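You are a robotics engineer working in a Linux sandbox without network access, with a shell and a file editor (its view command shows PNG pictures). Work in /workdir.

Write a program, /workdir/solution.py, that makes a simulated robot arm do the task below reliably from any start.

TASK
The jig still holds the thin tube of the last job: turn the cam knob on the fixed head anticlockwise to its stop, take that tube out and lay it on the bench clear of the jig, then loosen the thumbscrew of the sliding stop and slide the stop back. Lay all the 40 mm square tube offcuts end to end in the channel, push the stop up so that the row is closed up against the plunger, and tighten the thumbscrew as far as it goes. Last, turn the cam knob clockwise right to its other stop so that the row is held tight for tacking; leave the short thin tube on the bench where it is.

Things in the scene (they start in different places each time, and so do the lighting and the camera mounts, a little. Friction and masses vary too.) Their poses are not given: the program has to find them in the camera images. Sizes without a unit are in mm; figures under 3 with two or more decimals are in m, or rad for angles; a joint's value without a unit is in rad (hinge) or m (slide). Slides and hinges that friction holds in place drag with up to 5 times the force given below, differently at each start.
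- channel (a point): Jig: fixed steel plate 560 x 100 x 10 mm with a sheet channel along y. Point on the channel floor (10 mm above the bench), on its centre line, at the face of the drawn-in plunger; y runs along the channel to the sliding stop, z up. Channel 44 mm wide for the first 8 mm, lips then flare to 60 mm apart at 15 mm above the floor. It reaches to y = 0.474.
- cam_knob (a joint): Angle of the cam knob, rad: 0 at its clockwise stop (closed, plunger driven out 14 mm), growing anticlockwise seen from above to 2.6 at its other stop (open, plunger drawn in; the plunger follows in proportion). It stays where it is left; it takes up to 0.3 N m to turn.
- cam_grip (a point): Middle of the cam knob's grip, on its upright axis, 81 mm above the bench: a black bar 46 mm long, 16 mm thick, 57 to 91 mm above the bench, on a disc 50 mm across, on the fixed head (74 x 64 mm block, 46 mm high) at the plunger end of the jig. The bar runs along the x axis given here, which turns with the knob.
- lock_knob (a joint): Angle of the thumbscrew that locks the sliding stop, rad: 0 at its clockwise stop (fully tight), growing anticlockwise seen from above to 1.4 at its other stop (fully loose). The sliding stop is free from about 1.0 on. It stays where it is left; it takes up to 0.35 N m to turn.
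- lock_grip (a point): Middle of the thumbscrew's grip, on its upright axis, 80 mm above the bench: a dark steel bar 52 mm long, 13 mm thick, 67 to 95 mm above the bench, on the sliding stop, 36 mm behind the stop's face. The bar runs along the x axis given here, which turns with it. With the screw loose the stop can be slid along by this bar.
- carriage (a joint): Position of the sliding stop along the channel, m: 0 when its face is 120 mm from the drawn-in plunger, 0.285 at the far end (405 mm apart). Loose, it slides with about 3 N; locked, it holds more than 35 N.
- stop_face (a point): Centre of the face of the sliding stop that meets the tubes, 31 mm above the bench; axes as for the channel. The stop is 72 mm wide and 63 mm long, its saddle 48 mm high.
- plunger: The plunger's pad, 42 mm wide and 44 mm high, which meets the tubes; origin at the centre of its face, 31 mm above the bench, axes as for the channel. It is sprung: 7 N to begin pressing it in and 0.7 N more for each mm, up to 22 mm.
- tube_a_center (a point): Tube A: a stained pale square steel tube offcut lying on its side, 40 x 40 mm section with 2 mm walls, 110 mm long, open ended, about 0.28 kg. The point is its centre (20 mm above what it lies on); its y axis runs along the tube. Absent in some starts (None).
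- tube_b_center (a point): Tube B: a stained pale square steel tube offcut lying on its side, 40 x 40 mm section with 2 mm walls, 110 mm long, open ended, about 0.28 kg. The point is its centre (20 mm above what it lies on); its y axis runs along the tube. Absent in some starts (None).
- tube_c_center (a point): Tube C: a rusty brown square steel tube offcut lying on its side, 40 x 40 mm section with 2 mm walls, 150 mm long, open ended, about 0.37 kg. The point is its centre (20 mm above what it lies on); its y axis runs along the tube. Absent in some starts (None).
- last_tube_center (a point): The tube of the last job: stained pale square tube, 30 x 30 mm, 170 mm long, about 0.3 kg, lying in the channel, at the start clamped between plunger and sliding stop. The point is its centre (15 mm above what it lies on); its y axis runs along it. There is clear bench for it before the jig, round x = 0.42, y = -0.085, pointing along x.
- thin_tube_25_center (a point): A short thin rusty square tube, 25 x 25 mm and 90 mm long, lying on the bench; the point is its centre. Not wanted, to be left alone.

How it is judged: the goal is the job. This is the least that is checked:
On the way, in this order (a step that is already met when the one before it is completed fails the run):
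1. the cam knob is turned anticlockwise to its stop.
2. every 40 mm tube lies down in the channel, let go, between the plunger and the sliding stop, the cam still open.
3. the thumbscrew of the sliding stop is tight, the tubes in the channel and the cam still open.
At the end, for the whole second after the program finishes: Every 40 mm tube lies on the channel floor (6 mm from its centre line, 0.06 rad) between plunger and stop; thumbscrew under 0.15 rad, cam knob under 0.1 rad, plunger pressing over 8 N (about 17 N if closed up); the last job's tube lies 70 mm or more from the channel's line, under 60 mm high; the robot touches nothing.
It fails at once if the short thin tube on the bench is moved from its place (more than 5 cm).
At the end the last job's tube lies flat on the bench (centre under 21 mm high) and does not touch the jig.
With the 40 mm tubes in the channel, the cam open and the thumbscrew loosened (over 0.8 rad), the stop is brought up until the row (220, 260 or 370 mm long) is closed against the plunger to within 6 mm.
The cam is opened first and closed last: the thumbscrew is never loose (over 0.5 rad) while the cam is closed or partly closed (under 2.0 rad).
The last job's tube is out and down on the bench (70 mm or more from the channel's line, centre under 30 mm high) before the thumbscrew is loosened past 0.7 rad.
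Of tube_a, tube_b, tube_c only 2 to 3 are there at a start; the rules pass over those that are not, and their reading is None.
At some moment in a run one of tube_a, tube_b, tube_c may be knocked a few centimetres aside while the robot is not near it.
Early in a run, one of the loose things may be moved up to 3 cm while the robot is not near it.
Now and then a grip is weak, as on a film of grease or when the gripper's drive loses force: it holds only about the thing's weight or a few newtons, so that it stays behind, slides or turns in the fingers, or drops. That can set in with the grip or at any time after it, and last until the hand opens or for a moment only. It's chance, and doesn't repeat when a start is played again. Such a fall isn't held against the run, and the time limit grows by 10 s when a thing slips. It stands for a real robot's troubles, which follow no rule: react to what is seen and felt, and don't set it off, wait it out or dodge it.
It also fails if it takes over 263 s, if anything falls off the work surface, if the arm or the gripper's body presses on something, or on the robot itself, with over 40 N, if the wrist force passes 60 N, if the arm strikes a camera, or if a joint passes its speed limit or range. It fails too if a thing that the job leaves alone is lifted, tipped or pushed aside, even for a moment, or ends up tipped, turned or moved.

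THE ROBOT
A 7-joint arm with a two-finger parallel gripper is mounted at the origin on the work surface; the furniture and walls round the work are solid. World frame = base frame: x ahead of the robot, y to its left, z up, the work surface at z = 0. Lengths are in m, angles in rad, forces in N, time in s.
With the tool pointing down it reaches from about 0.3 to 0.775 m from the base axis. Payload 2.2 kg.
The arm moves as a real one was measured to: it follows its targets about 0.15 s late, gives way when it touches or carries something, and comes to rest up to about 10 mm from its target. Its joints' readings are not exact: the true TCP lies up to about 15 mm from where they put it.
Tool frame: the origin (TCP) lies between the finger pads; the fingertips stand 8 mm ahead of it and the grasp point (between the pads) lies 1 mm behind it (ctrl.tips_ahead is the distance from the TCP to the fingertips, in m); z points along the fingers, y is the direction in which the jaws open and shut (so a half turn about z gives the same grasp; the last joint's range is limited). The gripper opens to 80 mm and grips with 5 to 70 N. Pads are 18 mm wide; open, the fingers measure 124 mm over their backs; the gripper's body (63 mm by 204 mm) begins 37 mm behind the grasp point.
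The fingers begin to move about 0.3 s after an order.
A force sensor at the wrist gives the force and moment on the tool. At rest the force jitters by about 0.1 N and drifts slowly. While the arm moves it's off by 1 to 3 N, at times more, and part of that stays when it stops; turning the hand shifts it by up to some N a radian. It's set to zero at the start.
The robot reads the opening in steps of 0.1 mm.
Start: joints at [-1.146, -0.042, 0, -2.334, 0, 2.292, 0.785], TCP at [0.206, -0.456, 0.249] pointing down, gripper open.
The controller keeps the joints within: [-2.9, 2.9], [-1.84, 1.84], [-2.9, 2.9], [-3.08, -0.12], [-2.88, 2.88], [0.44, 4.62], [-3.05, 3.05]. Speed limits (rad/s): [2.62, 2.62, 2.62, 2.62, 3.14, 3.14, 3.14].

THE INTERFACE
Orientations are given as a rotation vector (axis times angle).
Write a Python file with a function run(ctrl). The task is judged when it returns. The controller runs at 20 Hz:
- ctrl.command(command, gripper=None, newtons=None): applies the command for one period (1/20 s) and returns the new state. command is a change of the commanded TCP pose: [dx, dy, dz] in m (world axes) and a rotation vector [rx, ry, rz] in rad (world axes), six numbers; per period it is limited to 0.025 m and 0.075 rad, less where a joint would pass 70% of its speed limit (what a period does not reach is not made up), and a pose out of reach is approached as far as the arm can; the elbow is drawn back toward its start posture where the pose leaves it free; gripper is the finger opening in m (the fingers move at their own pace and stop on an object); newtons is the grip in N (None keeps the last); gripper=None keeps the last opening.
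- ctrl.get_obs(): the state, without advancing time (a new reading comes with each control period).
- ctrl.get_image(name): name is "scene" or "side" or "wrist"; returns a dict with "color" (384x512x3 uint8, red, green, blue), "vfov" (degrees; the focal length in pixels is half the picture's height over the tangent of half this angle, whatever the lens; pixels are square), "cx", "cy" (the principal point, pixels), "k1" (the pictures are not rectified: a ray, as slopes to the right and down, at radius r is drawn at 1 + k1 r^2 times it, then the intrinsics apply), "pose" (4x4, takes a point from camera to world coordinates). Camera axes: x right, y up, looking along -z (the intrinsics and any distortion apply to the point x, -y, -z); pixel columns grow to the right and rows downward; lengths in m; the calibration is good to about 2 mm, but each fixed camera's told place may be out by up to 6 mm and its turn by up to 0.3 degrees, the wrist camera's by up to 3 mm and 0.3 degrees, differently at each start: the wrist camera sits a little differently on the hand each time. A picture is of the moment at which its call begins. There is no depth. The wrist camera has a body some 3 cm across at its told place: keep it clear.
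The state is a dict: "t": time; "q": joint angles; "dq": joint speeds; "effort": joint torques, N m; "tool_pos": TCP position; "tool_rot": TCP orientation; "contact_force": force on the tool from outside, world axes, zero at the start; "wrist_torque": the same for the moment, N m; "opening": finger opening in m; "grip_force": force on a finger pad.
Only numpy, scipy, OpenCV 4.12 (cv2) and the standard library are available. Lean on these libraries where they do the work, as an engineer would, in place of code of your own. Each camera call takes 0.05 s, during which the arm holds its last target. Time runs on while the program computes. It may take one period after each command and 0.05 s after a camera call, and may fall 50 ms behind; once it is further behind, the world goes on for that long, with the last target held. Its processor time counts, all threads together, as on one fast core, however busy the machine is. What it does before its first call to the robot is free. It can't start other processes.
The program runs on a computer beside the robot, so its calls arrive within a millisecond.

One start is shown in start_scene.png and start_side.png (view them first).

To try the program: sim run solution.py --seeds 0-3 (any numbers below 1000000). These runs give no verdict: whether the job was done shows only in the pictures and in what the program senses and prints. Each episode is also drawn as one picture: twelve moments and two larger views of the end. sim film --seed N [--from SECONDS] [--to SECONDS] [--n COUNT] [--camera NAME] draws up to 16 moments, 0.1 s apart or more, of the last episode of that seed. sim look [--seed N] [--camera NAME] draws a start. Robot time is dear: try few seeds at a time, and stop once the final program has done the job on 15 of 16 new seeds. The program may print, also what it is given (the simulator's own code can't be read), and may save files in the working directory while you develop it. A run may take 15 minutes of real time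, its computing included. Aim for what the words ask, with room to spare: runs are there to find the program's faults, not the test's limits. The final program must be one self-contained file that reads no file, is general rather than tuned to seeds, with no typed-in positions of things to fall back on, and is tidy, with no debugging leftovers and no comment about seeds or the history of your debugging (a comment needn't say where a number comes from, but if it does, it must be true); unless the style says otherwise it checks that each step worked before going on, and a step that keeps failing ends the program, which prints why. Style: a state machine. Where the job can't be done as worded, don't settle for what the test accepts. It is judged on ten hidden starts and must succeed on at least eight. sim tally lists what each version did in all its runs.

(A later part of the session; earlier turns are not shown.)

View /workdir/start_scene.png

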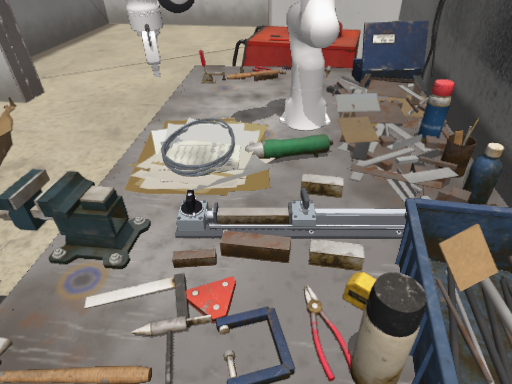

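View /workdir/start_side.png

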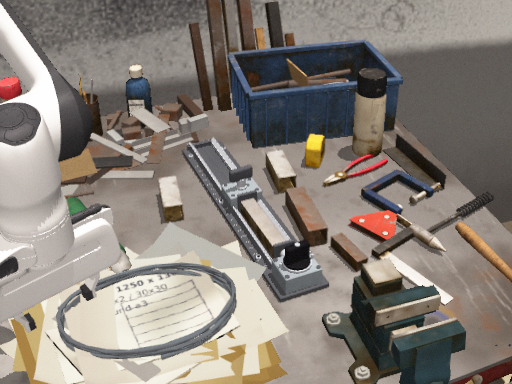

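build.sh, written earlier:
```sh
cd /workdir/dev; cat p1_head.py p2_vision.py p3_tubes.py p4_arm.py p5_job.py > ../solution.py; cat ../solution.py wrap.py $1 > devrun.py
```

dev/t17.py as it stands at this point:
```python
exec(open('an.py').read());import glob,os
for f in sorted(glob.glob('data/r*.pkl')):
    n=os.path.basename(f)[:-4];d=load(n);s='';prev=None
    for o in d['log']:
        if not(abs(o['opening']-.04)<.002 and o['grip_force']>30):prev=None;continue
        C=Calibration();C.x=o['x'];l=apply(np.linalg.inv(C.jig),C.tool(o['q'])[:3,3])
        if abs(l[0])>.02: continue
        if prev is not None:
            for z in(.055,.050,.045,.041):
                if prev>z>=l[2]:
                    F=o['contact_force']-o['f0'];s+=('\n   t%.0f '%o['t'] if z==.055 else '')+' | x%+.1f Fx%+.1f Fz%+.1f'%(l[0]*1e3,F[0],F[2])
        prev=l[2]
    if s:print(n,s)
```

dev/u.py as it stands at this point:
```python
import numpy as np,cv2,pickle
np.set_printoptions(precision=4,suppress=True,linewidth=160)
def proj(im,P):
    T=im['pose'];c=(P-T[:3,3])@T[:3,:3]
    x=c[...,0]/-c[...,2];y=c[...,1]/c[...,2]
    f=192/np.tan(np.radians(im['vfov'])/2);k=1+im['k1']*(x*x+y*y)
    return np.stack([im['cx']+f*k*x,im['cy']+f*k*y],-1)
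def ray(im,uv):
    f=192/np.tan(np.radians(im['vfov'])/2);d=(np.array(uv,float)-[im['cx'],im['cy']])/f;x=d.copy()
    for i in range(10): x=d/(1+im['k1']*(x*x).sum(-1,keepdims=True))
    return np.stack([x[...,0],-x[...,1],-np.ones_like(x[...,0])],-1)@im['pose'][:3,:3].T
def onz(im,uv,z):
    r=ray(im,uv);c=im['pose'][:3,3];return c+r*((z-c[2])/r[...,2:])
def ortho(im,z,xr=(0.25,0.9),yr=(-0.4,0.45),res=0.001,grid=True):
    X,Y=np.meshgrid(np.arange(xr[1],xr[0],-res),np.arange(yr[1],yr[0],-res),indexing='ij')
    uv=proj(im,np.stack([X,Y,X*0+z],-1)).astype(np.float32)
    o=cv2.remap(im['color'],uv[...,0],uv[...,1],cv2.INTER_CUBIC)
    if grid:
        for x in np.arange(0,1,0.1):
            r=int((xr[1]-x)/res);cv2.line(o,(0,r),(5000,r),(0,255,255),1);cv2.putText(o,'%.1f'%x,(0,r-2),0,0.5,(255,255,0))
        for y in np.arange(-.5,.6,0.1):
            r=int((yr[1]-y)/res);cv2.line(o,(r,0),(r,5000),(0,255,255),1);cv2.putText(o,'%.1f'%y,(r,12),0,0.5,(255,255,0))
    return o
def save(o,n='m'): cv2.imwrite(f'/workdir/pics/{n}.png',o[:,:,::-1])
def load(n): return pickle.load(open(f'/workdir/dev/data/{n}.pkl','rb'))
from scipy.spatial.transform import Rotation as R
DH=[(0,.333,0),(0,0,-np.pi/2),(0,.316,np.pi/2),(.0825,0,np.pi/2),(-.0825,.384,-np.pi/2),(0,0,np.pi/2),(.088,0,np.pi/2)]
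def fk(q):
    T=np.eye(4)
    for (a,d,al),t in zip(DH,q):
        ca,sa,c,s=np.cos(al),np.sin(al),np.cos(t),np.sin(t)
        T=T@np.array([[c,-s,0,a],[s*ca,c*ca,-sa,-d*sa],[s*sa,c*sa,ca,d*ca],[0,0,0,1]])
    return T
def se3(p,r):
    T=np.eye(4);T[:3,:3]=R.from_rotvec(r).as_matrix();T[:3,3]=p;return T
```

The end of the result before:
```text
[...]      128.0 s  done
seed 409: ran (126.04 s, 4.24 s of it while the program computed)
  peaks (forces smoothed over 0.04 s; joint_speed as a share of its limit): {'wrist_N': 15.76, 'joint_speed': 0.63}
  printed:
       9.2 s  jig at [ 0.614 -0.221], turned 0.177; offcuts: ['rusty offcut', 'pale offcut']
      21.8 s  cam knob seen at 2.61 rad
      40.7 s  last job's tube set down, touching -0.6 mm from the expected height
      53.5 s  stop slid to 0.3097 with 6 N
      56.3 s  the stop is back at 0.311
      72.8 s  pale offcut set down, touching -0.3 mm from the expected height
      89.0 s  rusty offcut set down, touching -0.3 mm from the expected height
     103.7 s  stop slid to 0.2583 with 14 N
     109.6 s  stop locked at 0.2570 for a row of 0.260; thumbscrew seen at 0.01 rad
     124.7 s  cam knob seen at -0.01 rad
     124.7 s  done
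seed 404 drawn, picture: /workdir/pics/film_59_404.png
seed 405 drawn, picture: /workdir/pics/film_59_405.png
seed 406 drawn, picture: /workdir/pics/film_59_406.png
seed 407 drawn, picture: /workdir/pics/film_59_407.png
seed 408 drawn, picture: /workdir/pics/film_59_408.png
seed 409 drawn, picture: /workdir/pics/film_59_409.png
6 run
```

```bash
cd /workdir && sim film --seed 404 --from 33 --to 45 --n 16 --camera wrist; sim film --seed 404 --from 38.5 --to 44 --n 4 --camera side
```

```text
picture: /workdir/pics/part_5_404.png
picture: /workdir/pics/part_6_404.png
```

View /workdir/pics/part_5_404.png

View /workdir/pics/part_6_404.png

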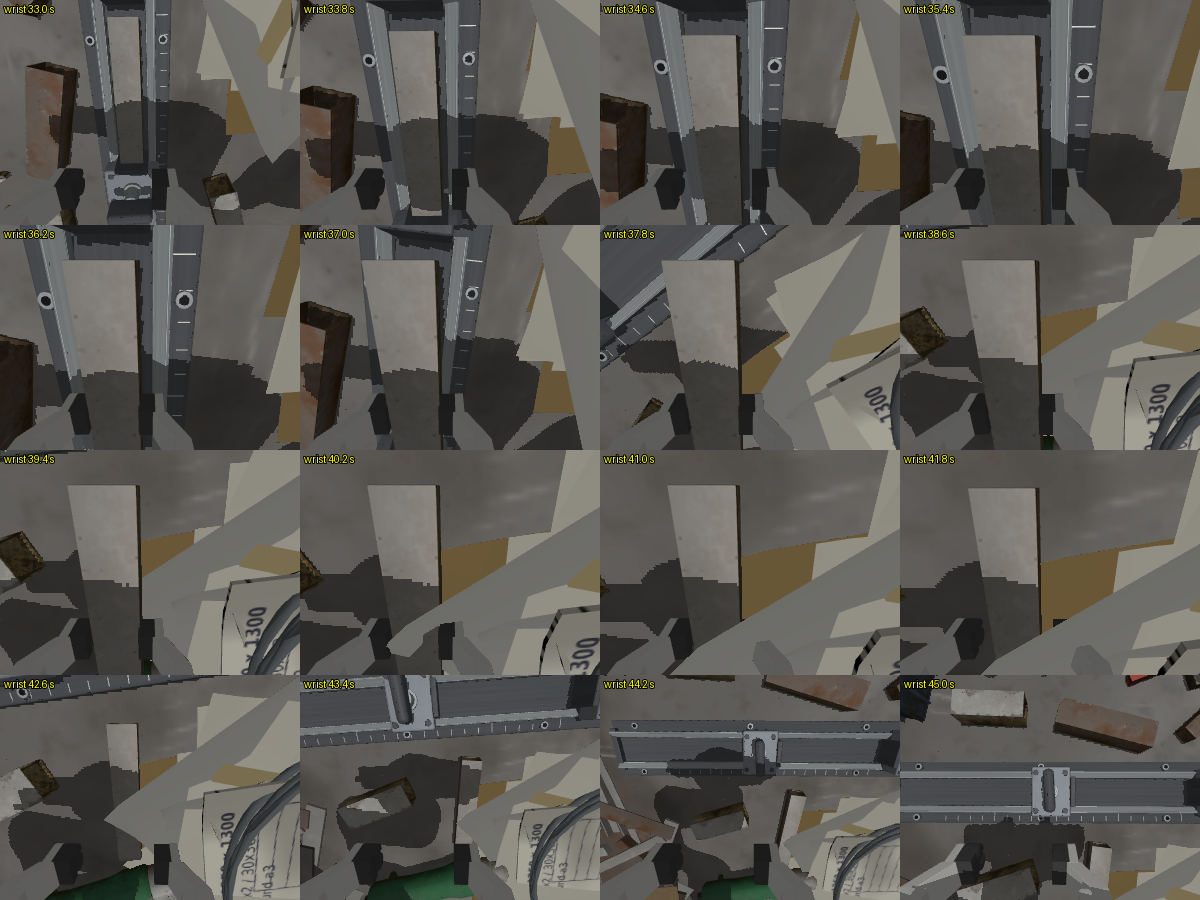

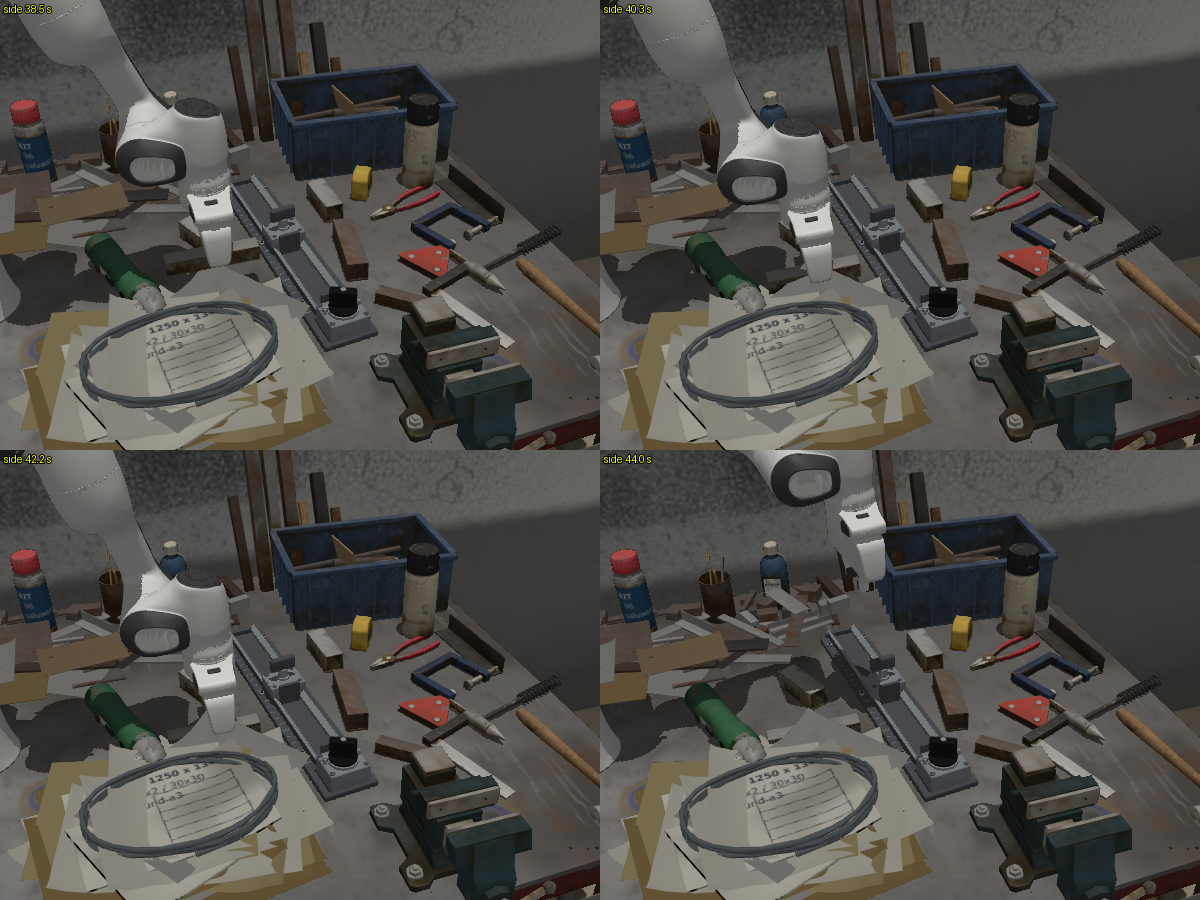

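```bash
cd /workdir && sim film --seed 404 --from 42.4 --to 43.6 --n 4 --camera wrist; sim film --seed 401 --from 41.3 --to 42.5 --n 4 --camera wrist; grep -n "CLEAR_BENCH" solution.py; sim tally | tail -1
```

```text
picture: /workdir/pics/part_7_404.png
picture: /workdir/pics/part_8_401.png
62:CLEAR_BENCH = (0.42, -0.085)  # the free place for the last job's tube that the task names
1143:        x, y = CLEAR_BENCH
1146:                y = max(min(y, tube_ends(tube)[:, 1].min() - 0.055), CLEAR_BENCH[1] - 0.06)
version 20, solution.py as it stands: 10 runs, on seeds 400-409; peak wrist force 19 N, highest fall 0 mm, largest shift of a thing to be left alone 0 mm
```

View /workdir/pics/part_7_404.png

View /workdir/pics/part_8_401.png

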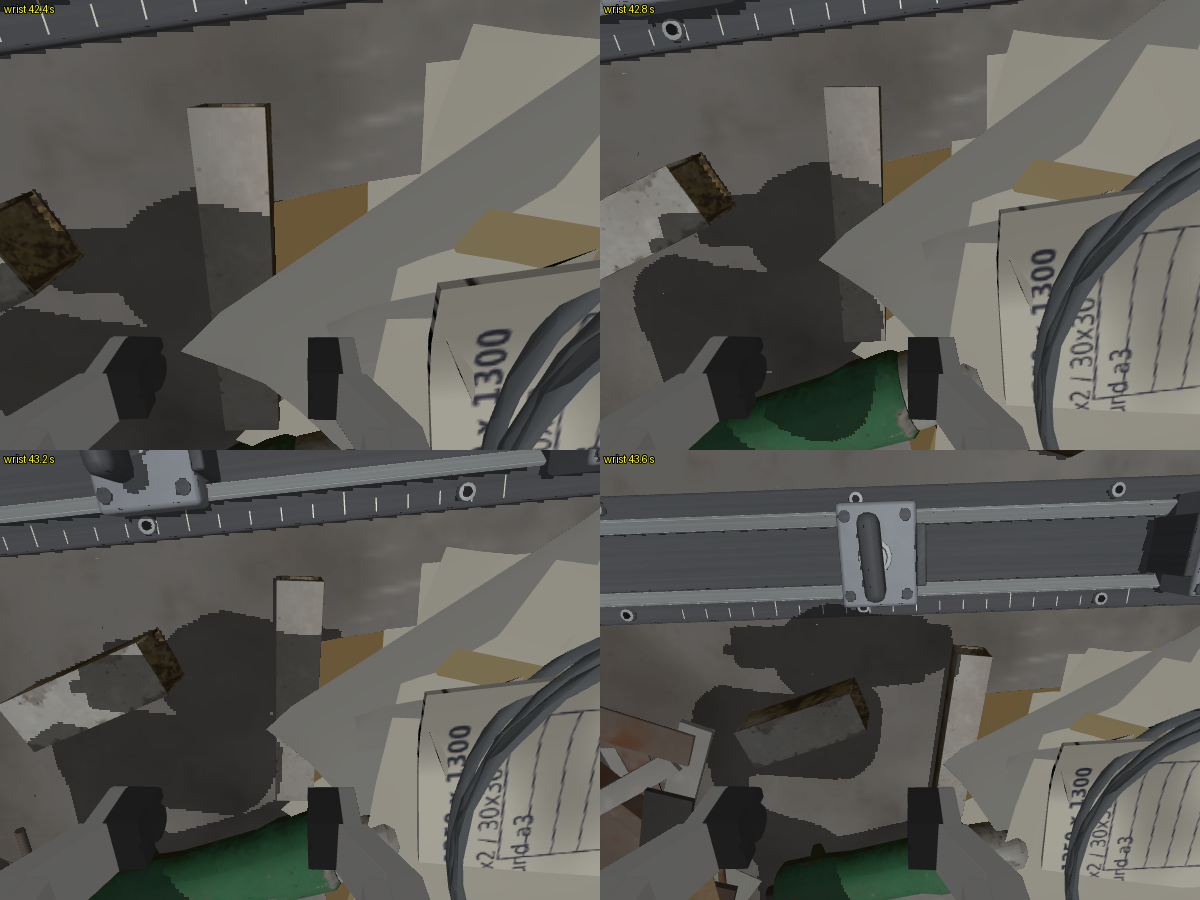

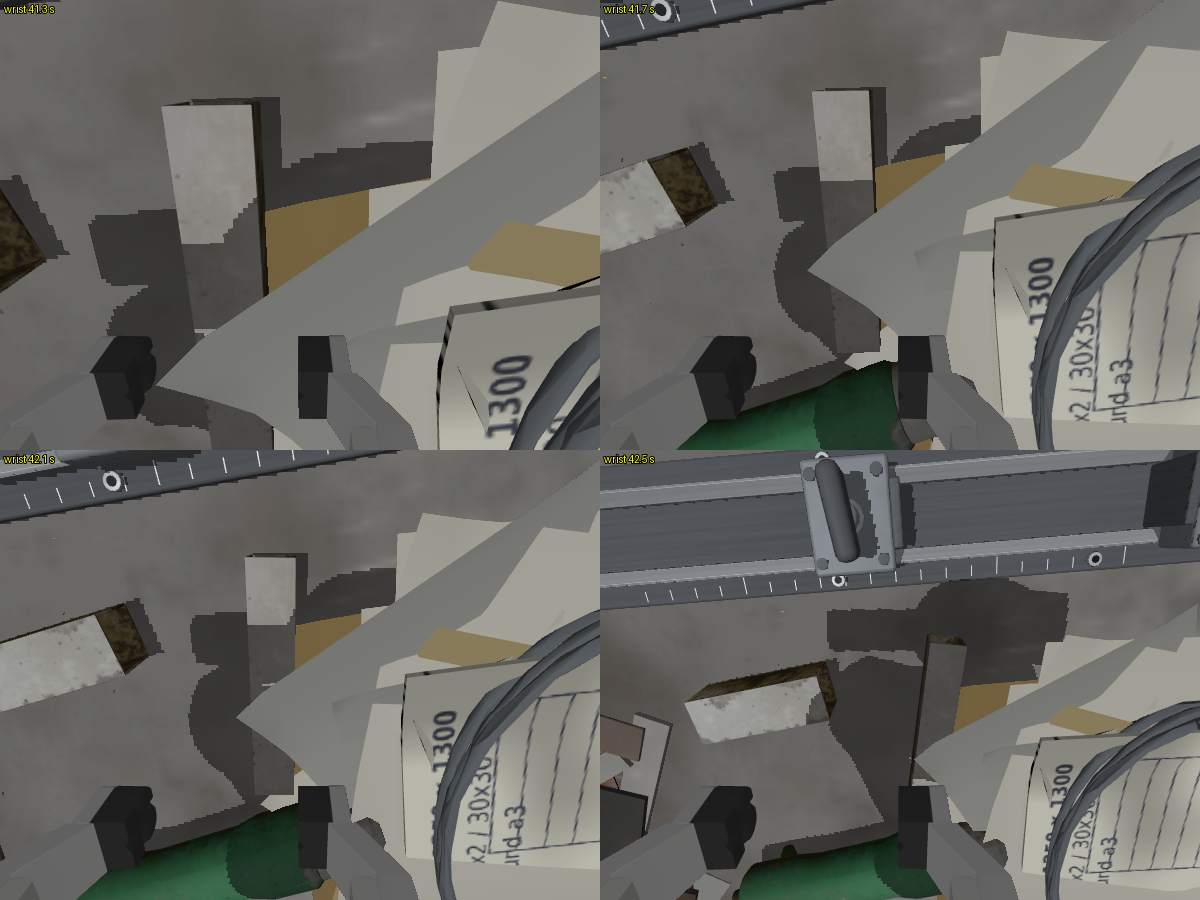

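```bash
cd /workdir/dev && printf '\nJob.open_stop=lambda self:None\n' > inj4.py && sh build.sh inj4.py && cd .. && sim run dev/devrun.py --seeds 404 | tee /tmp/o.txt; n=$(grep -o 'r[0-9]\{5\}' /tmp/o.txt); cd dev; python3 -c "
exec(open('an.py').read())
d=load('$n');dump(d,40.3,42.4,1);print([o['posture'] for o in d['log'] if 41<o['t']<41.06])" | cut -c1-140
```

```text
seed 404: ran (46.05 s, 2.85 s of it while the program computed)
  peaks (forces smoothed over 0.04 s; joint_speed as a share of its limit): {'wrist_N': 6.76, 'joint_speed': 0.43}
  printed:
       9.2 s  jig at [ 0.603 -0.219], turned 0.121; offcuts: ['rusty offcut', 'pale offcut', 'pale offcut']
      20.2 s  cam knob turned to 2.631 rad
      22.8 s  cam knob seen at 2.61 rad
      41.8 s  last job's tube set down, touching -0.6 mm from the expected height
      44.7 s  the last job's tube is on the bench
      44.7 s  done
    saved r95985
seed 404 drawn, picture: /workdir/pics/film_60_404.png
1 run
40.30 z43 yaw0.00 e [ 0.1 -0.2  7.8 -1.  -5.1  6.7] trim [  3.  -1.   4. -10. -15.   0.] F [ 0.7  0.4 -0. ] M [ 0.02 -0.12  0.  ] 29.6 60
40.35 z42 yaw0.00 e [ 0.1 -0.3  7.9 -1.  -3.6  4.7] trim [  3.  -1.   4. -10. -14.  -0.] F [ 1.1 -0.1  0.1] M [ 0.03 -0.07  0.01] 29.6 60
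40.40 z41 yaw0.00 e [-0.9 -0.3  7.4 -0.5 -0.3  1.9] trim [  3.  -1.   4. -10. -14.  -0.] F [-0.1  0.5 -0.7] M [0.04 0.03 0.01] 29.6 60
40.45 z40 yaw0.00 e [-1.8 -0.4  7.   0.1  2.9 -1. ] trim [  3.  -1.   4. -10. -14.  -0.] F [-0.5  0.4 -0.8] M [0.03 0.   0.01] 29.6 60
40.50 z39 yaw0.00 e [-2.7 -0.6  6.8  0.5  5.7 -2.9] trim [  3.  -1.   4. -10. -14.  -0.] F [-0.2  0.1 -0.3] M [ 0.03  0.02 -0.01] 29.6 60
40.55 z38 yaw0.00 e [-3.  -0.7  6.9  0.6  7.1 -3.2] trim [  3.  -1.   4. -10. -15.  -0.] F [-1.  -0.  -0.8] M [ 0.02  0.14 -0.  ] 29.6 60
40.60 z37 yaw0.00 e [-2.  -0.6  7.3  0.2  3.5 -2.8] trim [  3.  -1.   4. -10. -15.   0.] F [-1.3 -0.6 -0.6] M [ 0.01  0.03 -0.01] 29.6 60
40.65 z36 yaw0.00 e [-0.5 -0.4  7.8 -0.5 -1.8 -1.7] trim [  4.  -1.   4. -10. -15.   0.] F [-0.3  0.  -0.2] M [ 0.03 -0.03 -0.01] 29.6 60
40.70 z35 yaw0.00 e [ 0.7 -0.1  8.  -1.  -5.4 -0.5] trim [  4.  -1.   4. -10. -15.   0.] F [-0.5  0.2 -0.8] M [ 0.04 -0.04  0.  ] 29.6 60
40.75 z34 yaw0.00 e [ 1.2  0.3  8.  -1.1 -5.7  0.6] trim [  4.  -1.   4. -10. -15.   0.] F [ 0.7  0.  -0.4] M [ 0.04 -0.13 -0.  ] 29.6 60
40.80 z33 yaw0.00 e [ 0.4  0.6  7.5 -0.7 -2.6  1.1] trim [  3.  -1.   4. -10. -15.   0.] F [ 0.  -0.1 -0.3] M [ 0.06 -0.02  0.02] 29.6 60
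40.85 z32 yaw0.00 e [-0.6  0.6  7.1 -0.3  0.7  0.9] trim [  3.  -1.   4. -10. -14.   0.] F [-0.3  0.2 -0.5] M [ 0.06  0.03 -0.  ] 29.6 60
40.90 z31 yaw0.00 e [-1.5  0.4  6.8  0.1  3.6  0.2] trim [  3.  -1.   4. -10. -14.   0.] F [-0.3  0.3 -0.5] M [0.03 0.02 0.01] 29.6 60
40.95 z30 yaw0.00 e [-2.3  0.1  6.7  0.3  6.3 -0.6] trim [  4.  -1.   4. -10. -15.   0.] F [-0.4 -0.2 -0.6] M [0.04 0.04 0.01] 29.6 60
41.00 z29 yaw0.00 e [-2.5 -0.2  6.9  0.1  6.1 -1.3] trim [  4.  -1.   4. -10. -15.   0.] F [-1.  -0.1 -0.9] M [0.04 0.12 0.  ] 29.6 60
41.05 z28 yaw0.00 e [-1.2 -0.5  7.5 -0.8  0.8 -1.5] trim [  4.  -1.   4. -10. -15.   0.] F [-1.   0.3  0.1] M [ 0.02  0.01 -0.  ] 29.6 60
41.10 z27 yaw0.00 e [ 0.3 -0.6  8.1 -1.6 -4.1 -1.1] trim [  4.  -1.   4. -10. -16.   0.] F [-0.4  0.1  0.9] M [ 0.01 -0.04  0.01] 29.6 60
41.15 z26 yaw0.00 e [ 1.2 -0.5  8.3 -1.9 -6.1 -0.4] trim [  4.  -1.   4. -10. -15.   0.] F [0.7 0.4 0.3] M [ 0.02 -0.12  0.01] 29.6 60
41.20 z25 yaw0.00 e [ 1.1 -0.3  8.  -1.7 -4.   0.2] trim [  4.  -1.   4.  -9. -15.   0.] F [ 0.2  0.5 -0.5] M [ 0.04 -0.06  0.01] 29.6 60
41.25 z24 yaw0.00 e [ 0.2 -0.   7.6 -1.2 -0.8  0.6] trim [  4.  -1.   4.  -9. -15.   0.] F [-0.1  0.2 -0.2] M [0.06 0.05 0.  ] 29.6 60
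41.30 z23 yaw0.00 e [-0.8  0.1  7.2 -0.7  2.5  0.5] trim [  4.  -1.   4.  -9. -15.   0.] F [ 0.4  0.6 -0.4] M [ 0.04 -0.01  0.01] 29.6 60
41.35 z22 yaw0.00 e [-1.8  0.1  6.8 -0.3  5.6  0.2] trim [  4.  -1.   4.  -9. -15.   0.] F [ 0.1  0.4 -0.4] M [ 0.03 -0.01 -0.  ] 29.6 60
41.40 z21 yaw0.00 e [-2.5  0.1  6.7 -0.   7.6 -0.1] trim [  4.  -1.   4.  -9. -15.   0.] F [-0.8 -0.1 -1.2] M [ 0.03  0.12 -0.  ] 29.6 60
41.45 z20 yaw0.00 e [-2.1 -0.1  7.1 -0.5  4.7 -0.2] trim [  4.  -1.   4.  -9. -15.   0.] F [-0.1 -0.1 -0.1] M [ 0.02 -0.07  0.  ] 29.6 60
41.50 z19 yaw0.00 e [-1.9 -0.1  7.3 -0.9  3.8  0. ] trim [  4.  -1.   4.  -9. -15.   0.] F [-0.1 -0.1 -0.3] M [ 0.02 -0.04  0.01] 29.6 60
41.55 z18 yaw0.00 e [-2.1 -0.   7.5 -1.2  4.5  0.5] trim [  4.  -1.   4.  -9. -15.   0.] F [-0.5  0.6 -0.4] M [ 0.02 -0.    0.01] 29.6 60
41.60 z17 yaw0.00 e [-2.3  0.2  7.6 -1.5  5.   1. ] trim [  4.  -1.   4.  -9. -15.   0.] F [-0.4  0.3  0.6] M [ 0.01 -0.02 -0.02] 29.6 60
41.65 z16 yaw0.00 e [-2.   0.1  8.5 -2.2  3.2  1.4] trim [  4.  -1.   4.  -9. -15.   0.] F [-0.2  0.6  1.1] M [ 0.05 -0.06  0.01] 29.6 60
41.70 z15 yaw0.00 e [-1.7  0.1  9.4 -2.8  2.   1.8] trim [  4.  -1.   4.  -9. -15.   0.] F [-1.   0.2  3.4] M [0.1  0.07 0.01] 29.6 60
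41.75 z14 yaw0.00 e [-1.6  0.1 10.4 -3.3  1.5  2.1] trim [  4.  -1.   4.  -9. -15.   0.] F [-1.7  0.3  5.1] M [0.14 0.19 0.01] 29.6 60
41.80 z13 yaw0.00 e [-1.5  0.1 11.4 -3.7  1.   2.3] trim [  4.  -1.   4.  -9. -15.   0.] F [-1.4  0.3  6.1] M [0.18 0.26 0.02] 29.6 60
41.85 z25 yaw0.00 e [ 0.1 -0.  -0.  -4.1  0.5  2.6] trim [  4.  -1.   4.  -9. -15.   0.] F [-2.   0.6  7.3] M [0.19 0.33 0.02] 29.6 60
41.90 z25 yaw0.00 e [ 0.2 -0.   0.  -4.5  0.1  2.8] trim [  4.  -1.   4.  -9. -15.   0.] F [-1.8  0.3  6.5] M [0.15 0.31 0.02] 29.6 60
41.95 z25 yaw0.00 e [ 0.4 -0.1  0.1 -4.6 -0.4  2.8] trim [  4.  -1.   4.  -9. -15.   0.] F [-0.1  0.2 -0.2] M [ 0.05 -0.02  0.01] 29.6 60
42.00 z25 yaw0.00 e [ 0.5 -0.1  0.1 -4.6 -0.4  2.8] trim [  4.  -1.   4.  -9. -15.   0.] F [-0.2 -0.  -0.4] M [ 0.04 -0.02 -0.01] 29.6 60
42.05 z25 yaw0.00 e [ 0.5 -0.1  0.1 -4.6 -0.4  2.8] trim [  4.  -1.   4.  -9. -15.   0.] F [-0.4  0.1 -0.2] M [ 0.05 -0.01  0.01] 29.6 60
42.10 z25 yaw0.00 e [ 0.5 -0.1  0.1 -4.6 -0.4  2.8] trim [  4.  -1.   4.  -9. -15.   0.] F [-0.1  0.1 -0.2] M [ 0.05 -0.01  0.01] 29.6 60
42.15 z25 yaw0.00 e [ 0.6 -0.1  0.2 -4.6 -0.6  2.6] trim [  4.  -1.   4.  -9. -15.   0.] F [-0.2  0.1  2.8] M [0.05 0.02 0.01] 31.7 0
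42.20 z25 yaw0.00 e [ 1.  -0.3  0.4 -4.8 -1.4  2.2] trim [  4.  -1.   4.  -9. -15.   0.] F [-0.1  0.1  2.8] M [ 0.05 -0.01  0.01] 35.7 0
42.25 z25 yaw0.00 e [ 1.5 -0.4  0.6 -4.9 -2.2  1.6] trim [  4.  -1.   4.  -9. -15.   0.] F [0.1 0.1 3. ] M [ 0.04 -0.01  0.  ] 40.4 0
42.30 z25 yaw0.00 e [ 1.7 -0.5  0.7 -5.  -2.7  1.1] trim [  4.  -1.   4.  -9. -15.   0.] F [-0.1  0.1  2.6] M [ 0.03 -0.    0.01] 44.8 0
42.35 z25 yaw0.00 e [ 1.8 -0.5 -0.1 -5.  -2.8  0.6] trim [  4.  -1.   4.  -9. -14.   0.] F [-0.3  0.2  2.7] M [ 0.03  0.01 -0.  ] 46.6 0
42.40 z28 yaw0.00 e [ 1.8 -0.5 -2.4 -5.  -2.8 -0.1] trim [  4.  -1.   4.  -8. -14.   0.] F [-0.5  0.   2.5] M [0.04 0.02 0.  ] 47.2 0
[array([ 0.42 , -0.085,  0.028,  0.   ,  0.   ])]
```

```bash
cd /workdir/dev && cat > t18.py <<'EOF'
exec(open('an.py').read());import glob,os
from scipy.ndimage import median_filter
tot=0
for f in sorted(glob.glob('data/r*.pkl')):
    n=os.path.basename(f)[:-4];d=load(n);L=d['log']
    F=np.array([o['contact_force'] for o in L]);r=F-median_filter(F,(9,1));z=np.array([o['tool_pos'][2] for o in L]);tot+=len(L)
    for i in np.flatnonzero(np.abs(r).max(1)>4):
        k=np.abs(r[i]).argmax()
        if L[i]['grip_force']>30 and L[i]['opening']<.02: continue
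        print(n,'t%.1f z%.0f open %.0f ax%d'%(L[i]['t'],z[i]*1e3,L[i]['opening']*1e3,k),r[i-2:i+3,k].round(1))
print(tot)
EOF
python3 t18.py | awk '{print}' | head -90
```

```text
r38053 t34.2 z41 open 45 ax2 [-0.6  0.   7.4  1.8  0.2]
r38053 t40.9 z29 open 30 ax2 [ 1.7  3.   4.2  3.5 -2.9]
r38053 t105.2 z48 open 40 ax2 [ 0.  -0.1 21.   2.3  2.4]
r40584 t95.7 z91 open 14 ax0 [ -0.3  -0.2 -14.4   1.5  -0.1]
r48079 t34.1 z41 open 45 ax2 [-1.2 -0.7  7.3  2.2  0.2]
r55317 t38.3 z30 open 30 ax2 [-0.3  0.   9.6  1.9 -0.2]
r55317 t45.9 z89 open 14 ax1 [-0.  -0.   6.2  4.1  1. ]
r55754 t122.2 z91 open 14 ax0 [ -0.   -0.2 -12.1   0.3   0. ]
r60803 t52.2 z90 open 14 ax1 [-0.1 -0.3  7.3  3.   0.6]
r60803 t56.3 z86 open 1 ax1 [0.  0.9 5.3 5.  2. ]
r60803 t56.4 z86 open 0 ax1 [ 0.9  5.3  5.   2.  -0.3]
r61682 t34.1 z41 open 45 ax2 [-0.1 -0.4  7.6  2.1 -0. ]
r61682 t91.7 z45 open 40 ax2 [-0.2 -0.3  4.3  0.6  0.7]
r68774 t16.9 z88 open 19 ax1 [ 0.1  0.  12.  -2.8 -0.2]
r68774 t68.5 z89 open 14 ax1 [-0.  -0.1  6.7  3.1  0.5]
r68774 t96.2 z48 open 40 ax2 [ 0.  -0.4  9.7  0.7  1. ]
r68774 t146.6 z90 open 19 ax0 [ 0.1  0.3 -6.8 -7.1  0.8]
r68774 t146.7 z89 open 15 ax2 [-0.   3.7 10.   2.6 -1. ]
r68774 t160.7 z90 open 14 ax0 [  0.1   0.  -13.3   1.2  -0.6]
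r68774 t174.9 z90 open 14 ax0 [ -0.    0.  -13.6   1.8  -0.9]
r68774 t187.7 z90 open 14 ax0 [  0.   -0.  -13.    1.3  -0.7]
r68774 t200.5 z90 open 14 ax0 [  0.    0.1 -14.6   1.   -0.8]
r68821 t34.9 z41 open 45 ax0 [ 0.8  0.  -5.4 -1.7 -0.7]
r68821 t116.5 z46 open 40 ax2 [-2.6 -2.7 22.5  2.6  2.5]
r68821 t138.4 z267 open 45 ax2 [ 0.   2.1  4.   0.8 -0.2]
r74221 t34.9 z41 open 45 ax2 [-1.2 -0.4  5.3  1.1 -0.4]
r74221 t118.0 z92 open 14 ax0 [-0.   0.  -9.   0.8  0.2]
r82645 t121.8 z46 open 40 ax2 [-0.2 -0.2  4.3  1.2  1.6]
r95985 t35.2 z41 open 45 ax2 [-0.5  0.   6.9  1.5 -0. ]
39478
```

```bash
cd /workdir && sim film --seed 401 --from 39.6 --to 40.7 --n 12 --camera wrist
```

```text
picture: /workdir/pics/part_9_401.png
```

View /workdir/pics/part_9_401.png

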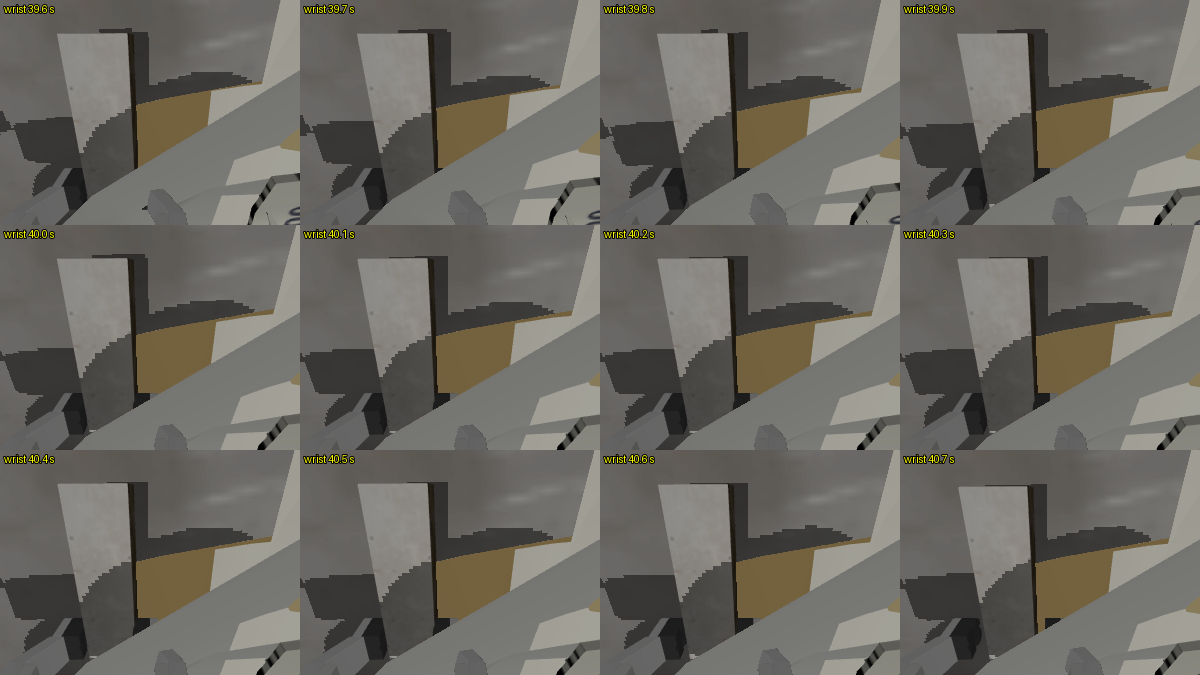

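```bash
cd /workdir/dev && cat > inj5.py <<'EOF'

Job.open_stop=lambda self:None
_sd=Job.set_down
def _probe(self,posture):
    arm=self.arm
    for dx,dy in((0,0),(-.006,0),(0,-.006),(-.006,-.006),(-.012,0),(0,-.012),(.006,-.012),(.006,.006),(0,.012)):
        p=posture+(dx,dy,0,0,0)
        arm.move(np.r_[p[:2],arm.posture[2],p[3:]],.1);arm.move(p+(0,0,.028,0,0),.08);arm.settle(.0015,.6);arm.tare()
        for z in np.arange(arm.posture[2],p[2]-.022,-.001):
            arm.step(np.r_[p[:2],z,p[3:]],servo=LEVEL)
            if np.linalg.norm(arm.force)>5:break
        h=arm.tool[2,3]-p[2];F=arm.force.copy();M=arm.torque+np.cross(apply(arm.tool,(0,0,-TOOL_LENGTH))-arm.tool[:3,3],F)
        print(dx,dy,'h %.1f'%(h*1e3),F.round(1),'contact at',(1e3*np.array([-M[1],M[0]])/F[2]).round())
        arm.back_off();arm.move(p+(0,0,.04,0,0),.1)
    _sd(self,posture)
Job.set_down=_probe
EOF
sh build.sh inj5.py && cd .. && sim run dev/devrun.py --seeds 404
```

```text
seed 404: ran (78.13 s, 2.73 s of it while the program computed)
  peaks (forces smoothed over 0.04 s; joint_speed as a share of its limit): {'wrist_N': 9.79, 'joint_speed': 0.43}
  printed:
       9.2 s  jig at [ 0.603 -0.219], turned 0.121; offcuts: ['rusty offcut', 'pale offcut', 'pale offcut']
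      20.1 s  cam knob turned to 2.631 rad
      22.7 s  cam knob seen at 2.59 rad
    0 0 h -0.6 [-0.1  0.3  6.2] contact at [-6. -2.]
    -0.006 0 h -0.6 [-6.9  2.6 20.3] contact at [  0. -19.]
    0 -0.006 h -0.5 [-2.8 -0.4  5.6] contact at [36.  7.]
    -0.006 -0.006 h -0.6 [-6.9  1.3 20.1] contact at [ 3. -8.]
    -0.012 0 h -0.6 [-1.1  1.   7.5] contact at [-29. -11.]
    0 -0.012 h -0.7 [-1.3  0.1  5.1] contact at [-0.  1.]
    0.006 -0.012 h -0.6 [-5.3  0.7 16.5] contact at [-0. -0.]
    0.006 0.006 h -0.7 [-6.4  0.2 22.7] contact at [  9. -18.]
    0 0.012 h -0.6 [-0.6 -0.   5.4] contact at [-11.   2.]
      73.9 s  last job's tube set down, touching -0.6 mm from the expected height
      76.8 s  the last job's tube is on the bench
      76.8 s  done
    saved r95985
seed 404 drawn, picture: /workdir/pics/film_61_404.png
1 run
```

```bash
cd /workdir && sh dev/build.sh && sim run solution.py --seeds 410-415 | grep -vE "turned to|the last job's tube is on|all offcuts lie"; sim tally | tail -4
```

```text
seed 410: ran (143.51 s, 4.96 s of it while the program computed)
  peaks (forces smoothed over 0.04 s; joint_speed as a share of its limit): {'wrist_N': 18.36, 'joint_speed': 0.61}
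  printed:
       9.2 s  jig at [ 0.605 -0.191], turned 0.108; offcuts: ['rusty offcut', 'pale offcut', 'pale offcut']
      21.7 s  cam knob seen at 2.59 rad
      40.8 s  last job's tube set down, touching -0.6 mm from the expected height
      54.5 s  stop slid to 0.4010 with 8 N
      57.4 s  the stop is back at 0.403
      73.6 s  pale offcut set down, touching -0.2 mm from the expected height
      88.8 s  pale offcut set down, touching -0.4 mm from the expected height
     105.0 s  rusty offcut set down, touching +0.4 mm from the expected height
     119.7 s  stop slid to 0.3684 with 18 N
     126.1 s  stop locked at 0.3675 for a row of 0.370; thumbscrew seen at 0.01 rad
     142.2 s  cam knob seen at 0.01 rad
     142.2 s  done
seed 411: ran (167.3 s, 6.45 s of it while the program computed)
  peaks (forces smoothed over 0.04 s; joint_speed as a share of its limit): {'wrist_N': 15.23, 'joint_speed': 0.6}
  printed:
       9.2 s  jig at [ 0.604 -0.189], turned 0.156; offcuts: ['rusty offcut', 'pale offcut', 'pale offcut']
      22.6 s  cam knob seen at 2.61 rad
      36.1 s  remove_old_tube: the last job's tube slipped out of the fingers
      47.8 s  remove_old_tube: the last job's tube slipped out of the fingers
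      64.8 s  last job's tube set down, touching -0.5 mm from the expected height
      78.8 s  stop slid to 0.4012 with 5 N
      81.7 s  the stop is back at 0.403
      98.1 s  pale offcut set down, touching -0.3 mm from the expected height
     114.1 s  rusty offcut set down, touching +0.4 mm from the expected height
     128.8 s  pale offcut set down, touching -0.4 mm from the expected height
     143.9 s  stop slid to 0.3684 with 14 N
     150.2 s  stop locked at 0.3685 for a row of 0.370; thumbscrew seen at 0.01 rad
     165.9 s  cam knob seen at 0.01 rad
     165.9 s  done
seed 412: ran (156.63 s, 5.53 s of it while the program computed)
  peaks (forces smoothed over 0.04 s; joint_speed as a share of its limit): {'wrist_N': 22.49, 'joint_speed': 0.61}
  printed:
       9.2 s  jig at [ 0.599 -0.218], turned 0.042; offcuts: ['pale offcut', 'rusty offcut', 'pale offcut']
      22.2 s  cam knob seen at 2.59 rad
      41.2 s  last job's tube set down, touching -0.6 mm from the expected height
      55.1 s  stop slid to 0.4011 with 12 N
      58.0 s  the stop is back at 0.402
      69.5 s  load: the rusty offcut slipped out of the fingers
      87.2 s  rusty offcut set down, touching -0.4 mm from the expected height
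     103.4 s  pale offcut set down, touching +0.3 mm from the expected height
     118.2 s  pale offcut set down, touching -0.5 mm from the expected height
     133.1 s  stop slid to 0.3683 with 22 N
     139.4 s  stop locked at 0.3675 for a row of 0.370; thumbscrew seen at 0.01 rad
     155.3 s  cam knob seen at 0.01 rad
     155.3 s  done
seed 413: ran (143.35 s, 5.05 s of it while the program computed)
  peaks (forces smoothed over 0.04 s; joint_speed as a share of its limit): {'wrist_N': 17.74, 'joint_speed': 0.62}
  printed:
       9.2 s  jig at [ 0.58  -0.217], turned 0.041; offcuts: ['pale offcut', 'pale offcut', 'rusty offcut']
      21.9 s  cam knob seen at 2.61 rad
      40.9 s  last job's tube set down, touching -0.6 mm from the expected height
      54.5 s  stop slid to 0.4010 with 7 N
      57.4 s  the stop is back at 0.403
      74.2 s  pale offcut set down, touching -0.4 mm from the expected height
      90.2 s  pale offcut set down, touching +0.4 mm from the expected height
     105.6 s  rusty offcut set down, touching -0.5 mm from the expected height
     120.2 s  stop slid to 0.3682 with 16 N
     126.5 s  stop locked at 0.3670 for a row of 0.370; thumbscrew seen at -0.01 rad
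     142.0 s  cam knob seen at 0.01 rad
     142.0 s  done
seed 414: ran (130.2 s, 4.35 s of it while the program computed)
  peaks (forces smoothed over 0.04 s; joint_speed as a share of its limit): {'wrist_N': 18.61, 'joint_speed': 0.62}
  printed:
       9.2 s  jig at [ 0.605 -0.216], turned 0.109; offcuts: ['pale offcut', 'rusty offcut']
      22.7 s  cam knob seen at 2.61 rad
      41.7 s  last job's tube set down, touching -0.5 mm from the expected height
      54.6 s  stop slid to 0.3099 with 9 N
      57.5 s  the stop is back at 0.311
      76.1 s  pale offcut set down, touching +0.5 mm from the expected height
      92.2 s  rusty offcut set down, touching -0.3 mm from the expected height
     107.0 s  stop slid to 0.2585 with 18 N
     113.4 s  stop locked at 0.2580 for a row of 0.260; thumbscrew seen at 0.01 rad
     128.8 s  cam knob seen at 0.01 rad
     128.8 s  done
seed 415: ran (130.66 s, 4.46 s of it while the program computed)
  peaks (forces smoothed over 0.04 s; joint_speed as a share of its limit): {'wrist_N': 18.28, 'joint_speed': 0.63}
  printed:
       9.2 s  jig at [ 0.618 -0.199], turned 0.124; offcuts: ['rusty offcut', 'pale offcut']
      22.8 s  cam knob seen at 2.61 rad
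      41.8 s  last job's tube set down, touching -0.8 mm from the expected height
      54.7 s  stop slid to 0.3102 with 8 N
      57.6 s  the stop is back at 0.312
      75.9 s  pale offcut set down, touching -0.4 mm from the expected height
      92.5 s  rusty offcut set down, touching +0.3 mm from the expected height
     107.4 s  stop slid to 0.2581 with 16 N
     113.7 s  stop locked at 0.2565 for a row of 0.260; thumbscrew seen at 0.01 rad
     129.3 s  cam knob seen at 0.01 rad
     129.3 s  done
seed 410 drawn, picture: /workdir/pics/film_67_410.png
seed 411 drawn, picture: /workdir/pics/film_67_411.png
seed 412 drawn, picture: /workdir/pics/film_67_412.png
seed 413 drawn, picture: /workdir/pics/film_67_413.png
seed 414 drawn, picture: /workdir/pics/film_67_414.png
seed 415 drawn, picture: /workdir/pics/film_67_415.png
6 run
version 19, dev/devrun.py: 1 runs, on seeds 203; peak wrist force 22 N, highest fall 0 mm, largest shift of a thing to be left alone 0 mm
version 20, solution.py as it stands: 16 runs, on seeds 400-415; peak wrist force 22 N, highest fall 3 mm, largest shift of a thing to be left alone 0 mm
version 21, dev/devrun.py: 1 runs, on seeds 404; peak wrist force 7 N, highest fall 0 mm, largest shift of a thing to be left alone 0 mm
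version 22, dev/devrun.py: 1 runs, on seeds 404; peak wrist force 10 N, highest fall 0 mm, largest shift of a thing to be left alone 0 mm
```

```bash
cd /workdir && python3 - <<'EOF'
import cv2,glob,numpy as np
A=[];B=[]
for s in range(400,416):
    f=[g for g in glob.glob(f'pics/film_*_{s}.png') if g.split('_')[1] in('53','59','67')][0]
    im=cv2.imread(f);a=cv2.resize(im[450+85:450+175,900+75:900+255],None,fx=2.2,fy=2.2,interpolation=cv2.INTER_CUBIC)
    b=im[675+90:675+360,600+130:600+500].copy()
    for x,L in((a,A),(b,B)):cv2.putText(x,str(s),(5,20),0,.7,(0,255,255),2);L.append(x)
for L,n in((A,'endA'),(B,'endB')):cv2.imwrite(f'pics/{n}.png',np.vstack([np.hstack(L[i:i+4]) for i in range(0,16,4)]))
EOF
grep -nE "seed|debug|pickle|open\(|TODO" solution.py; awk 'length>120' solution.py; wc -l solution.py; python3 -m pyflakes solution.py 2>&1 | head
```

View /workdir/pics/endA.png

View /workdir/pics/endB.png

```text
1323 solution.py
```

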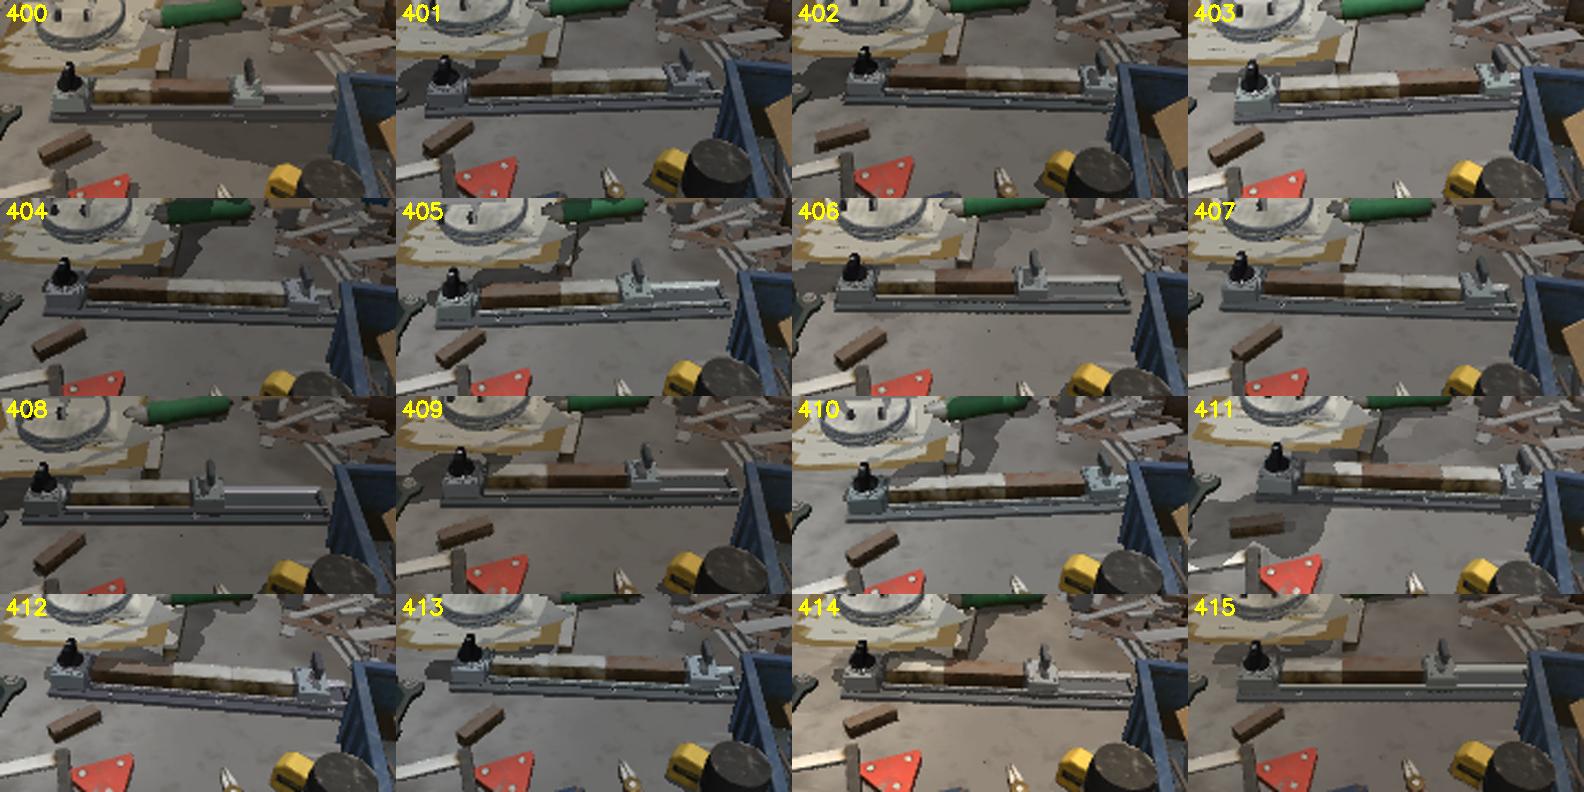

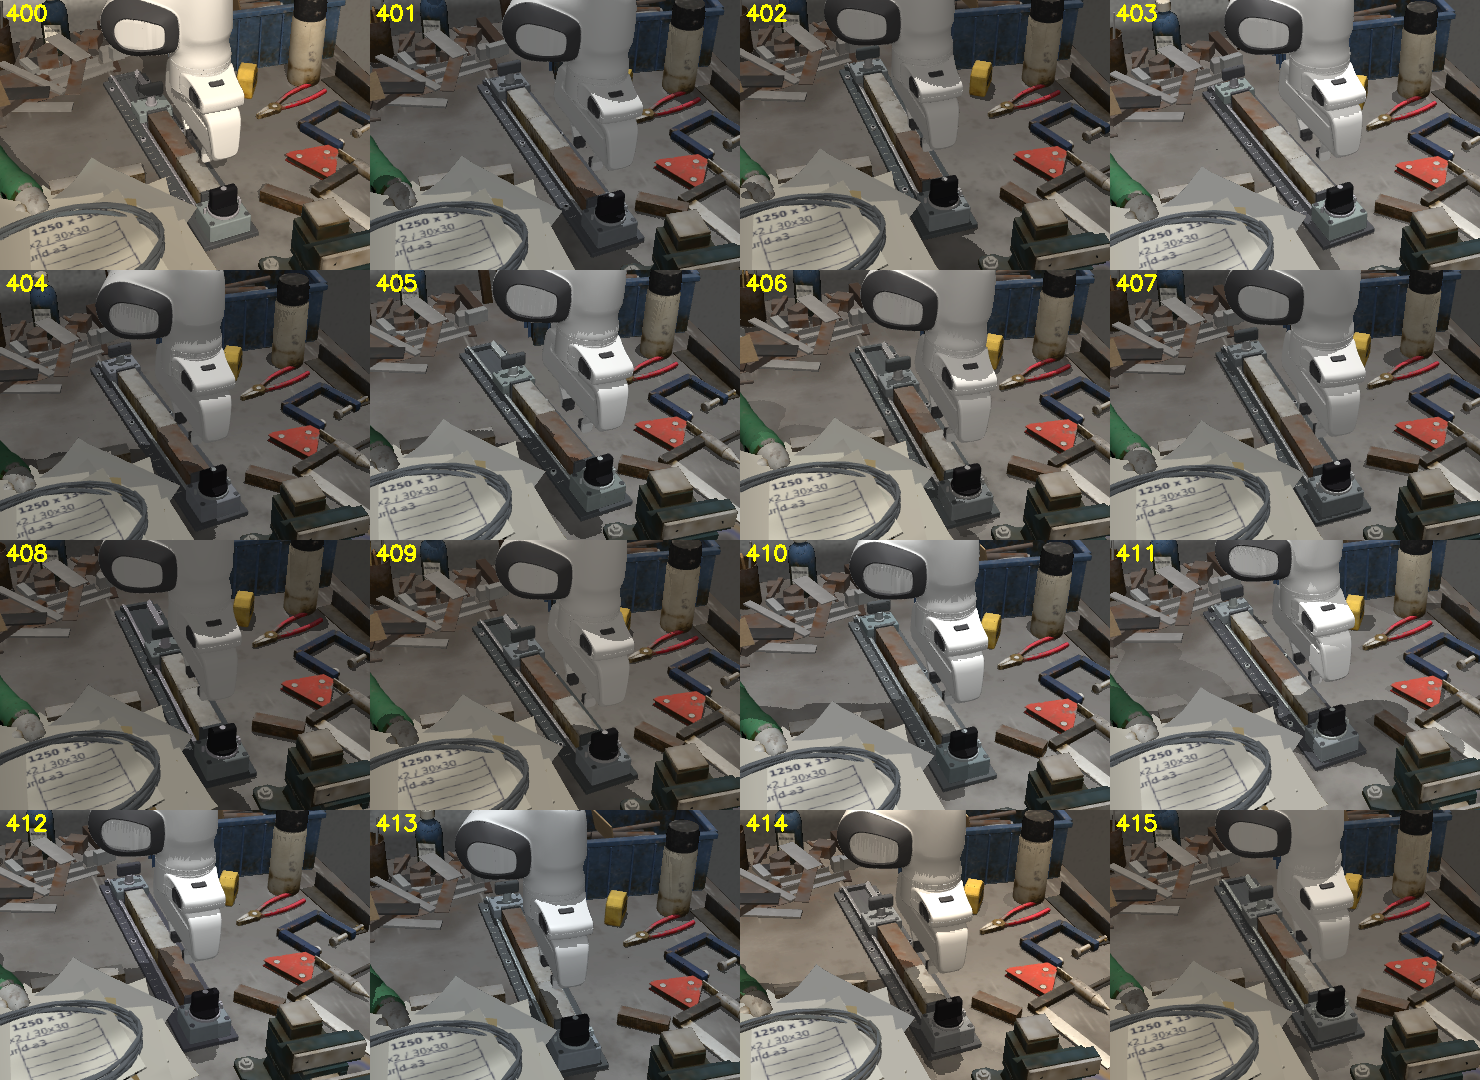

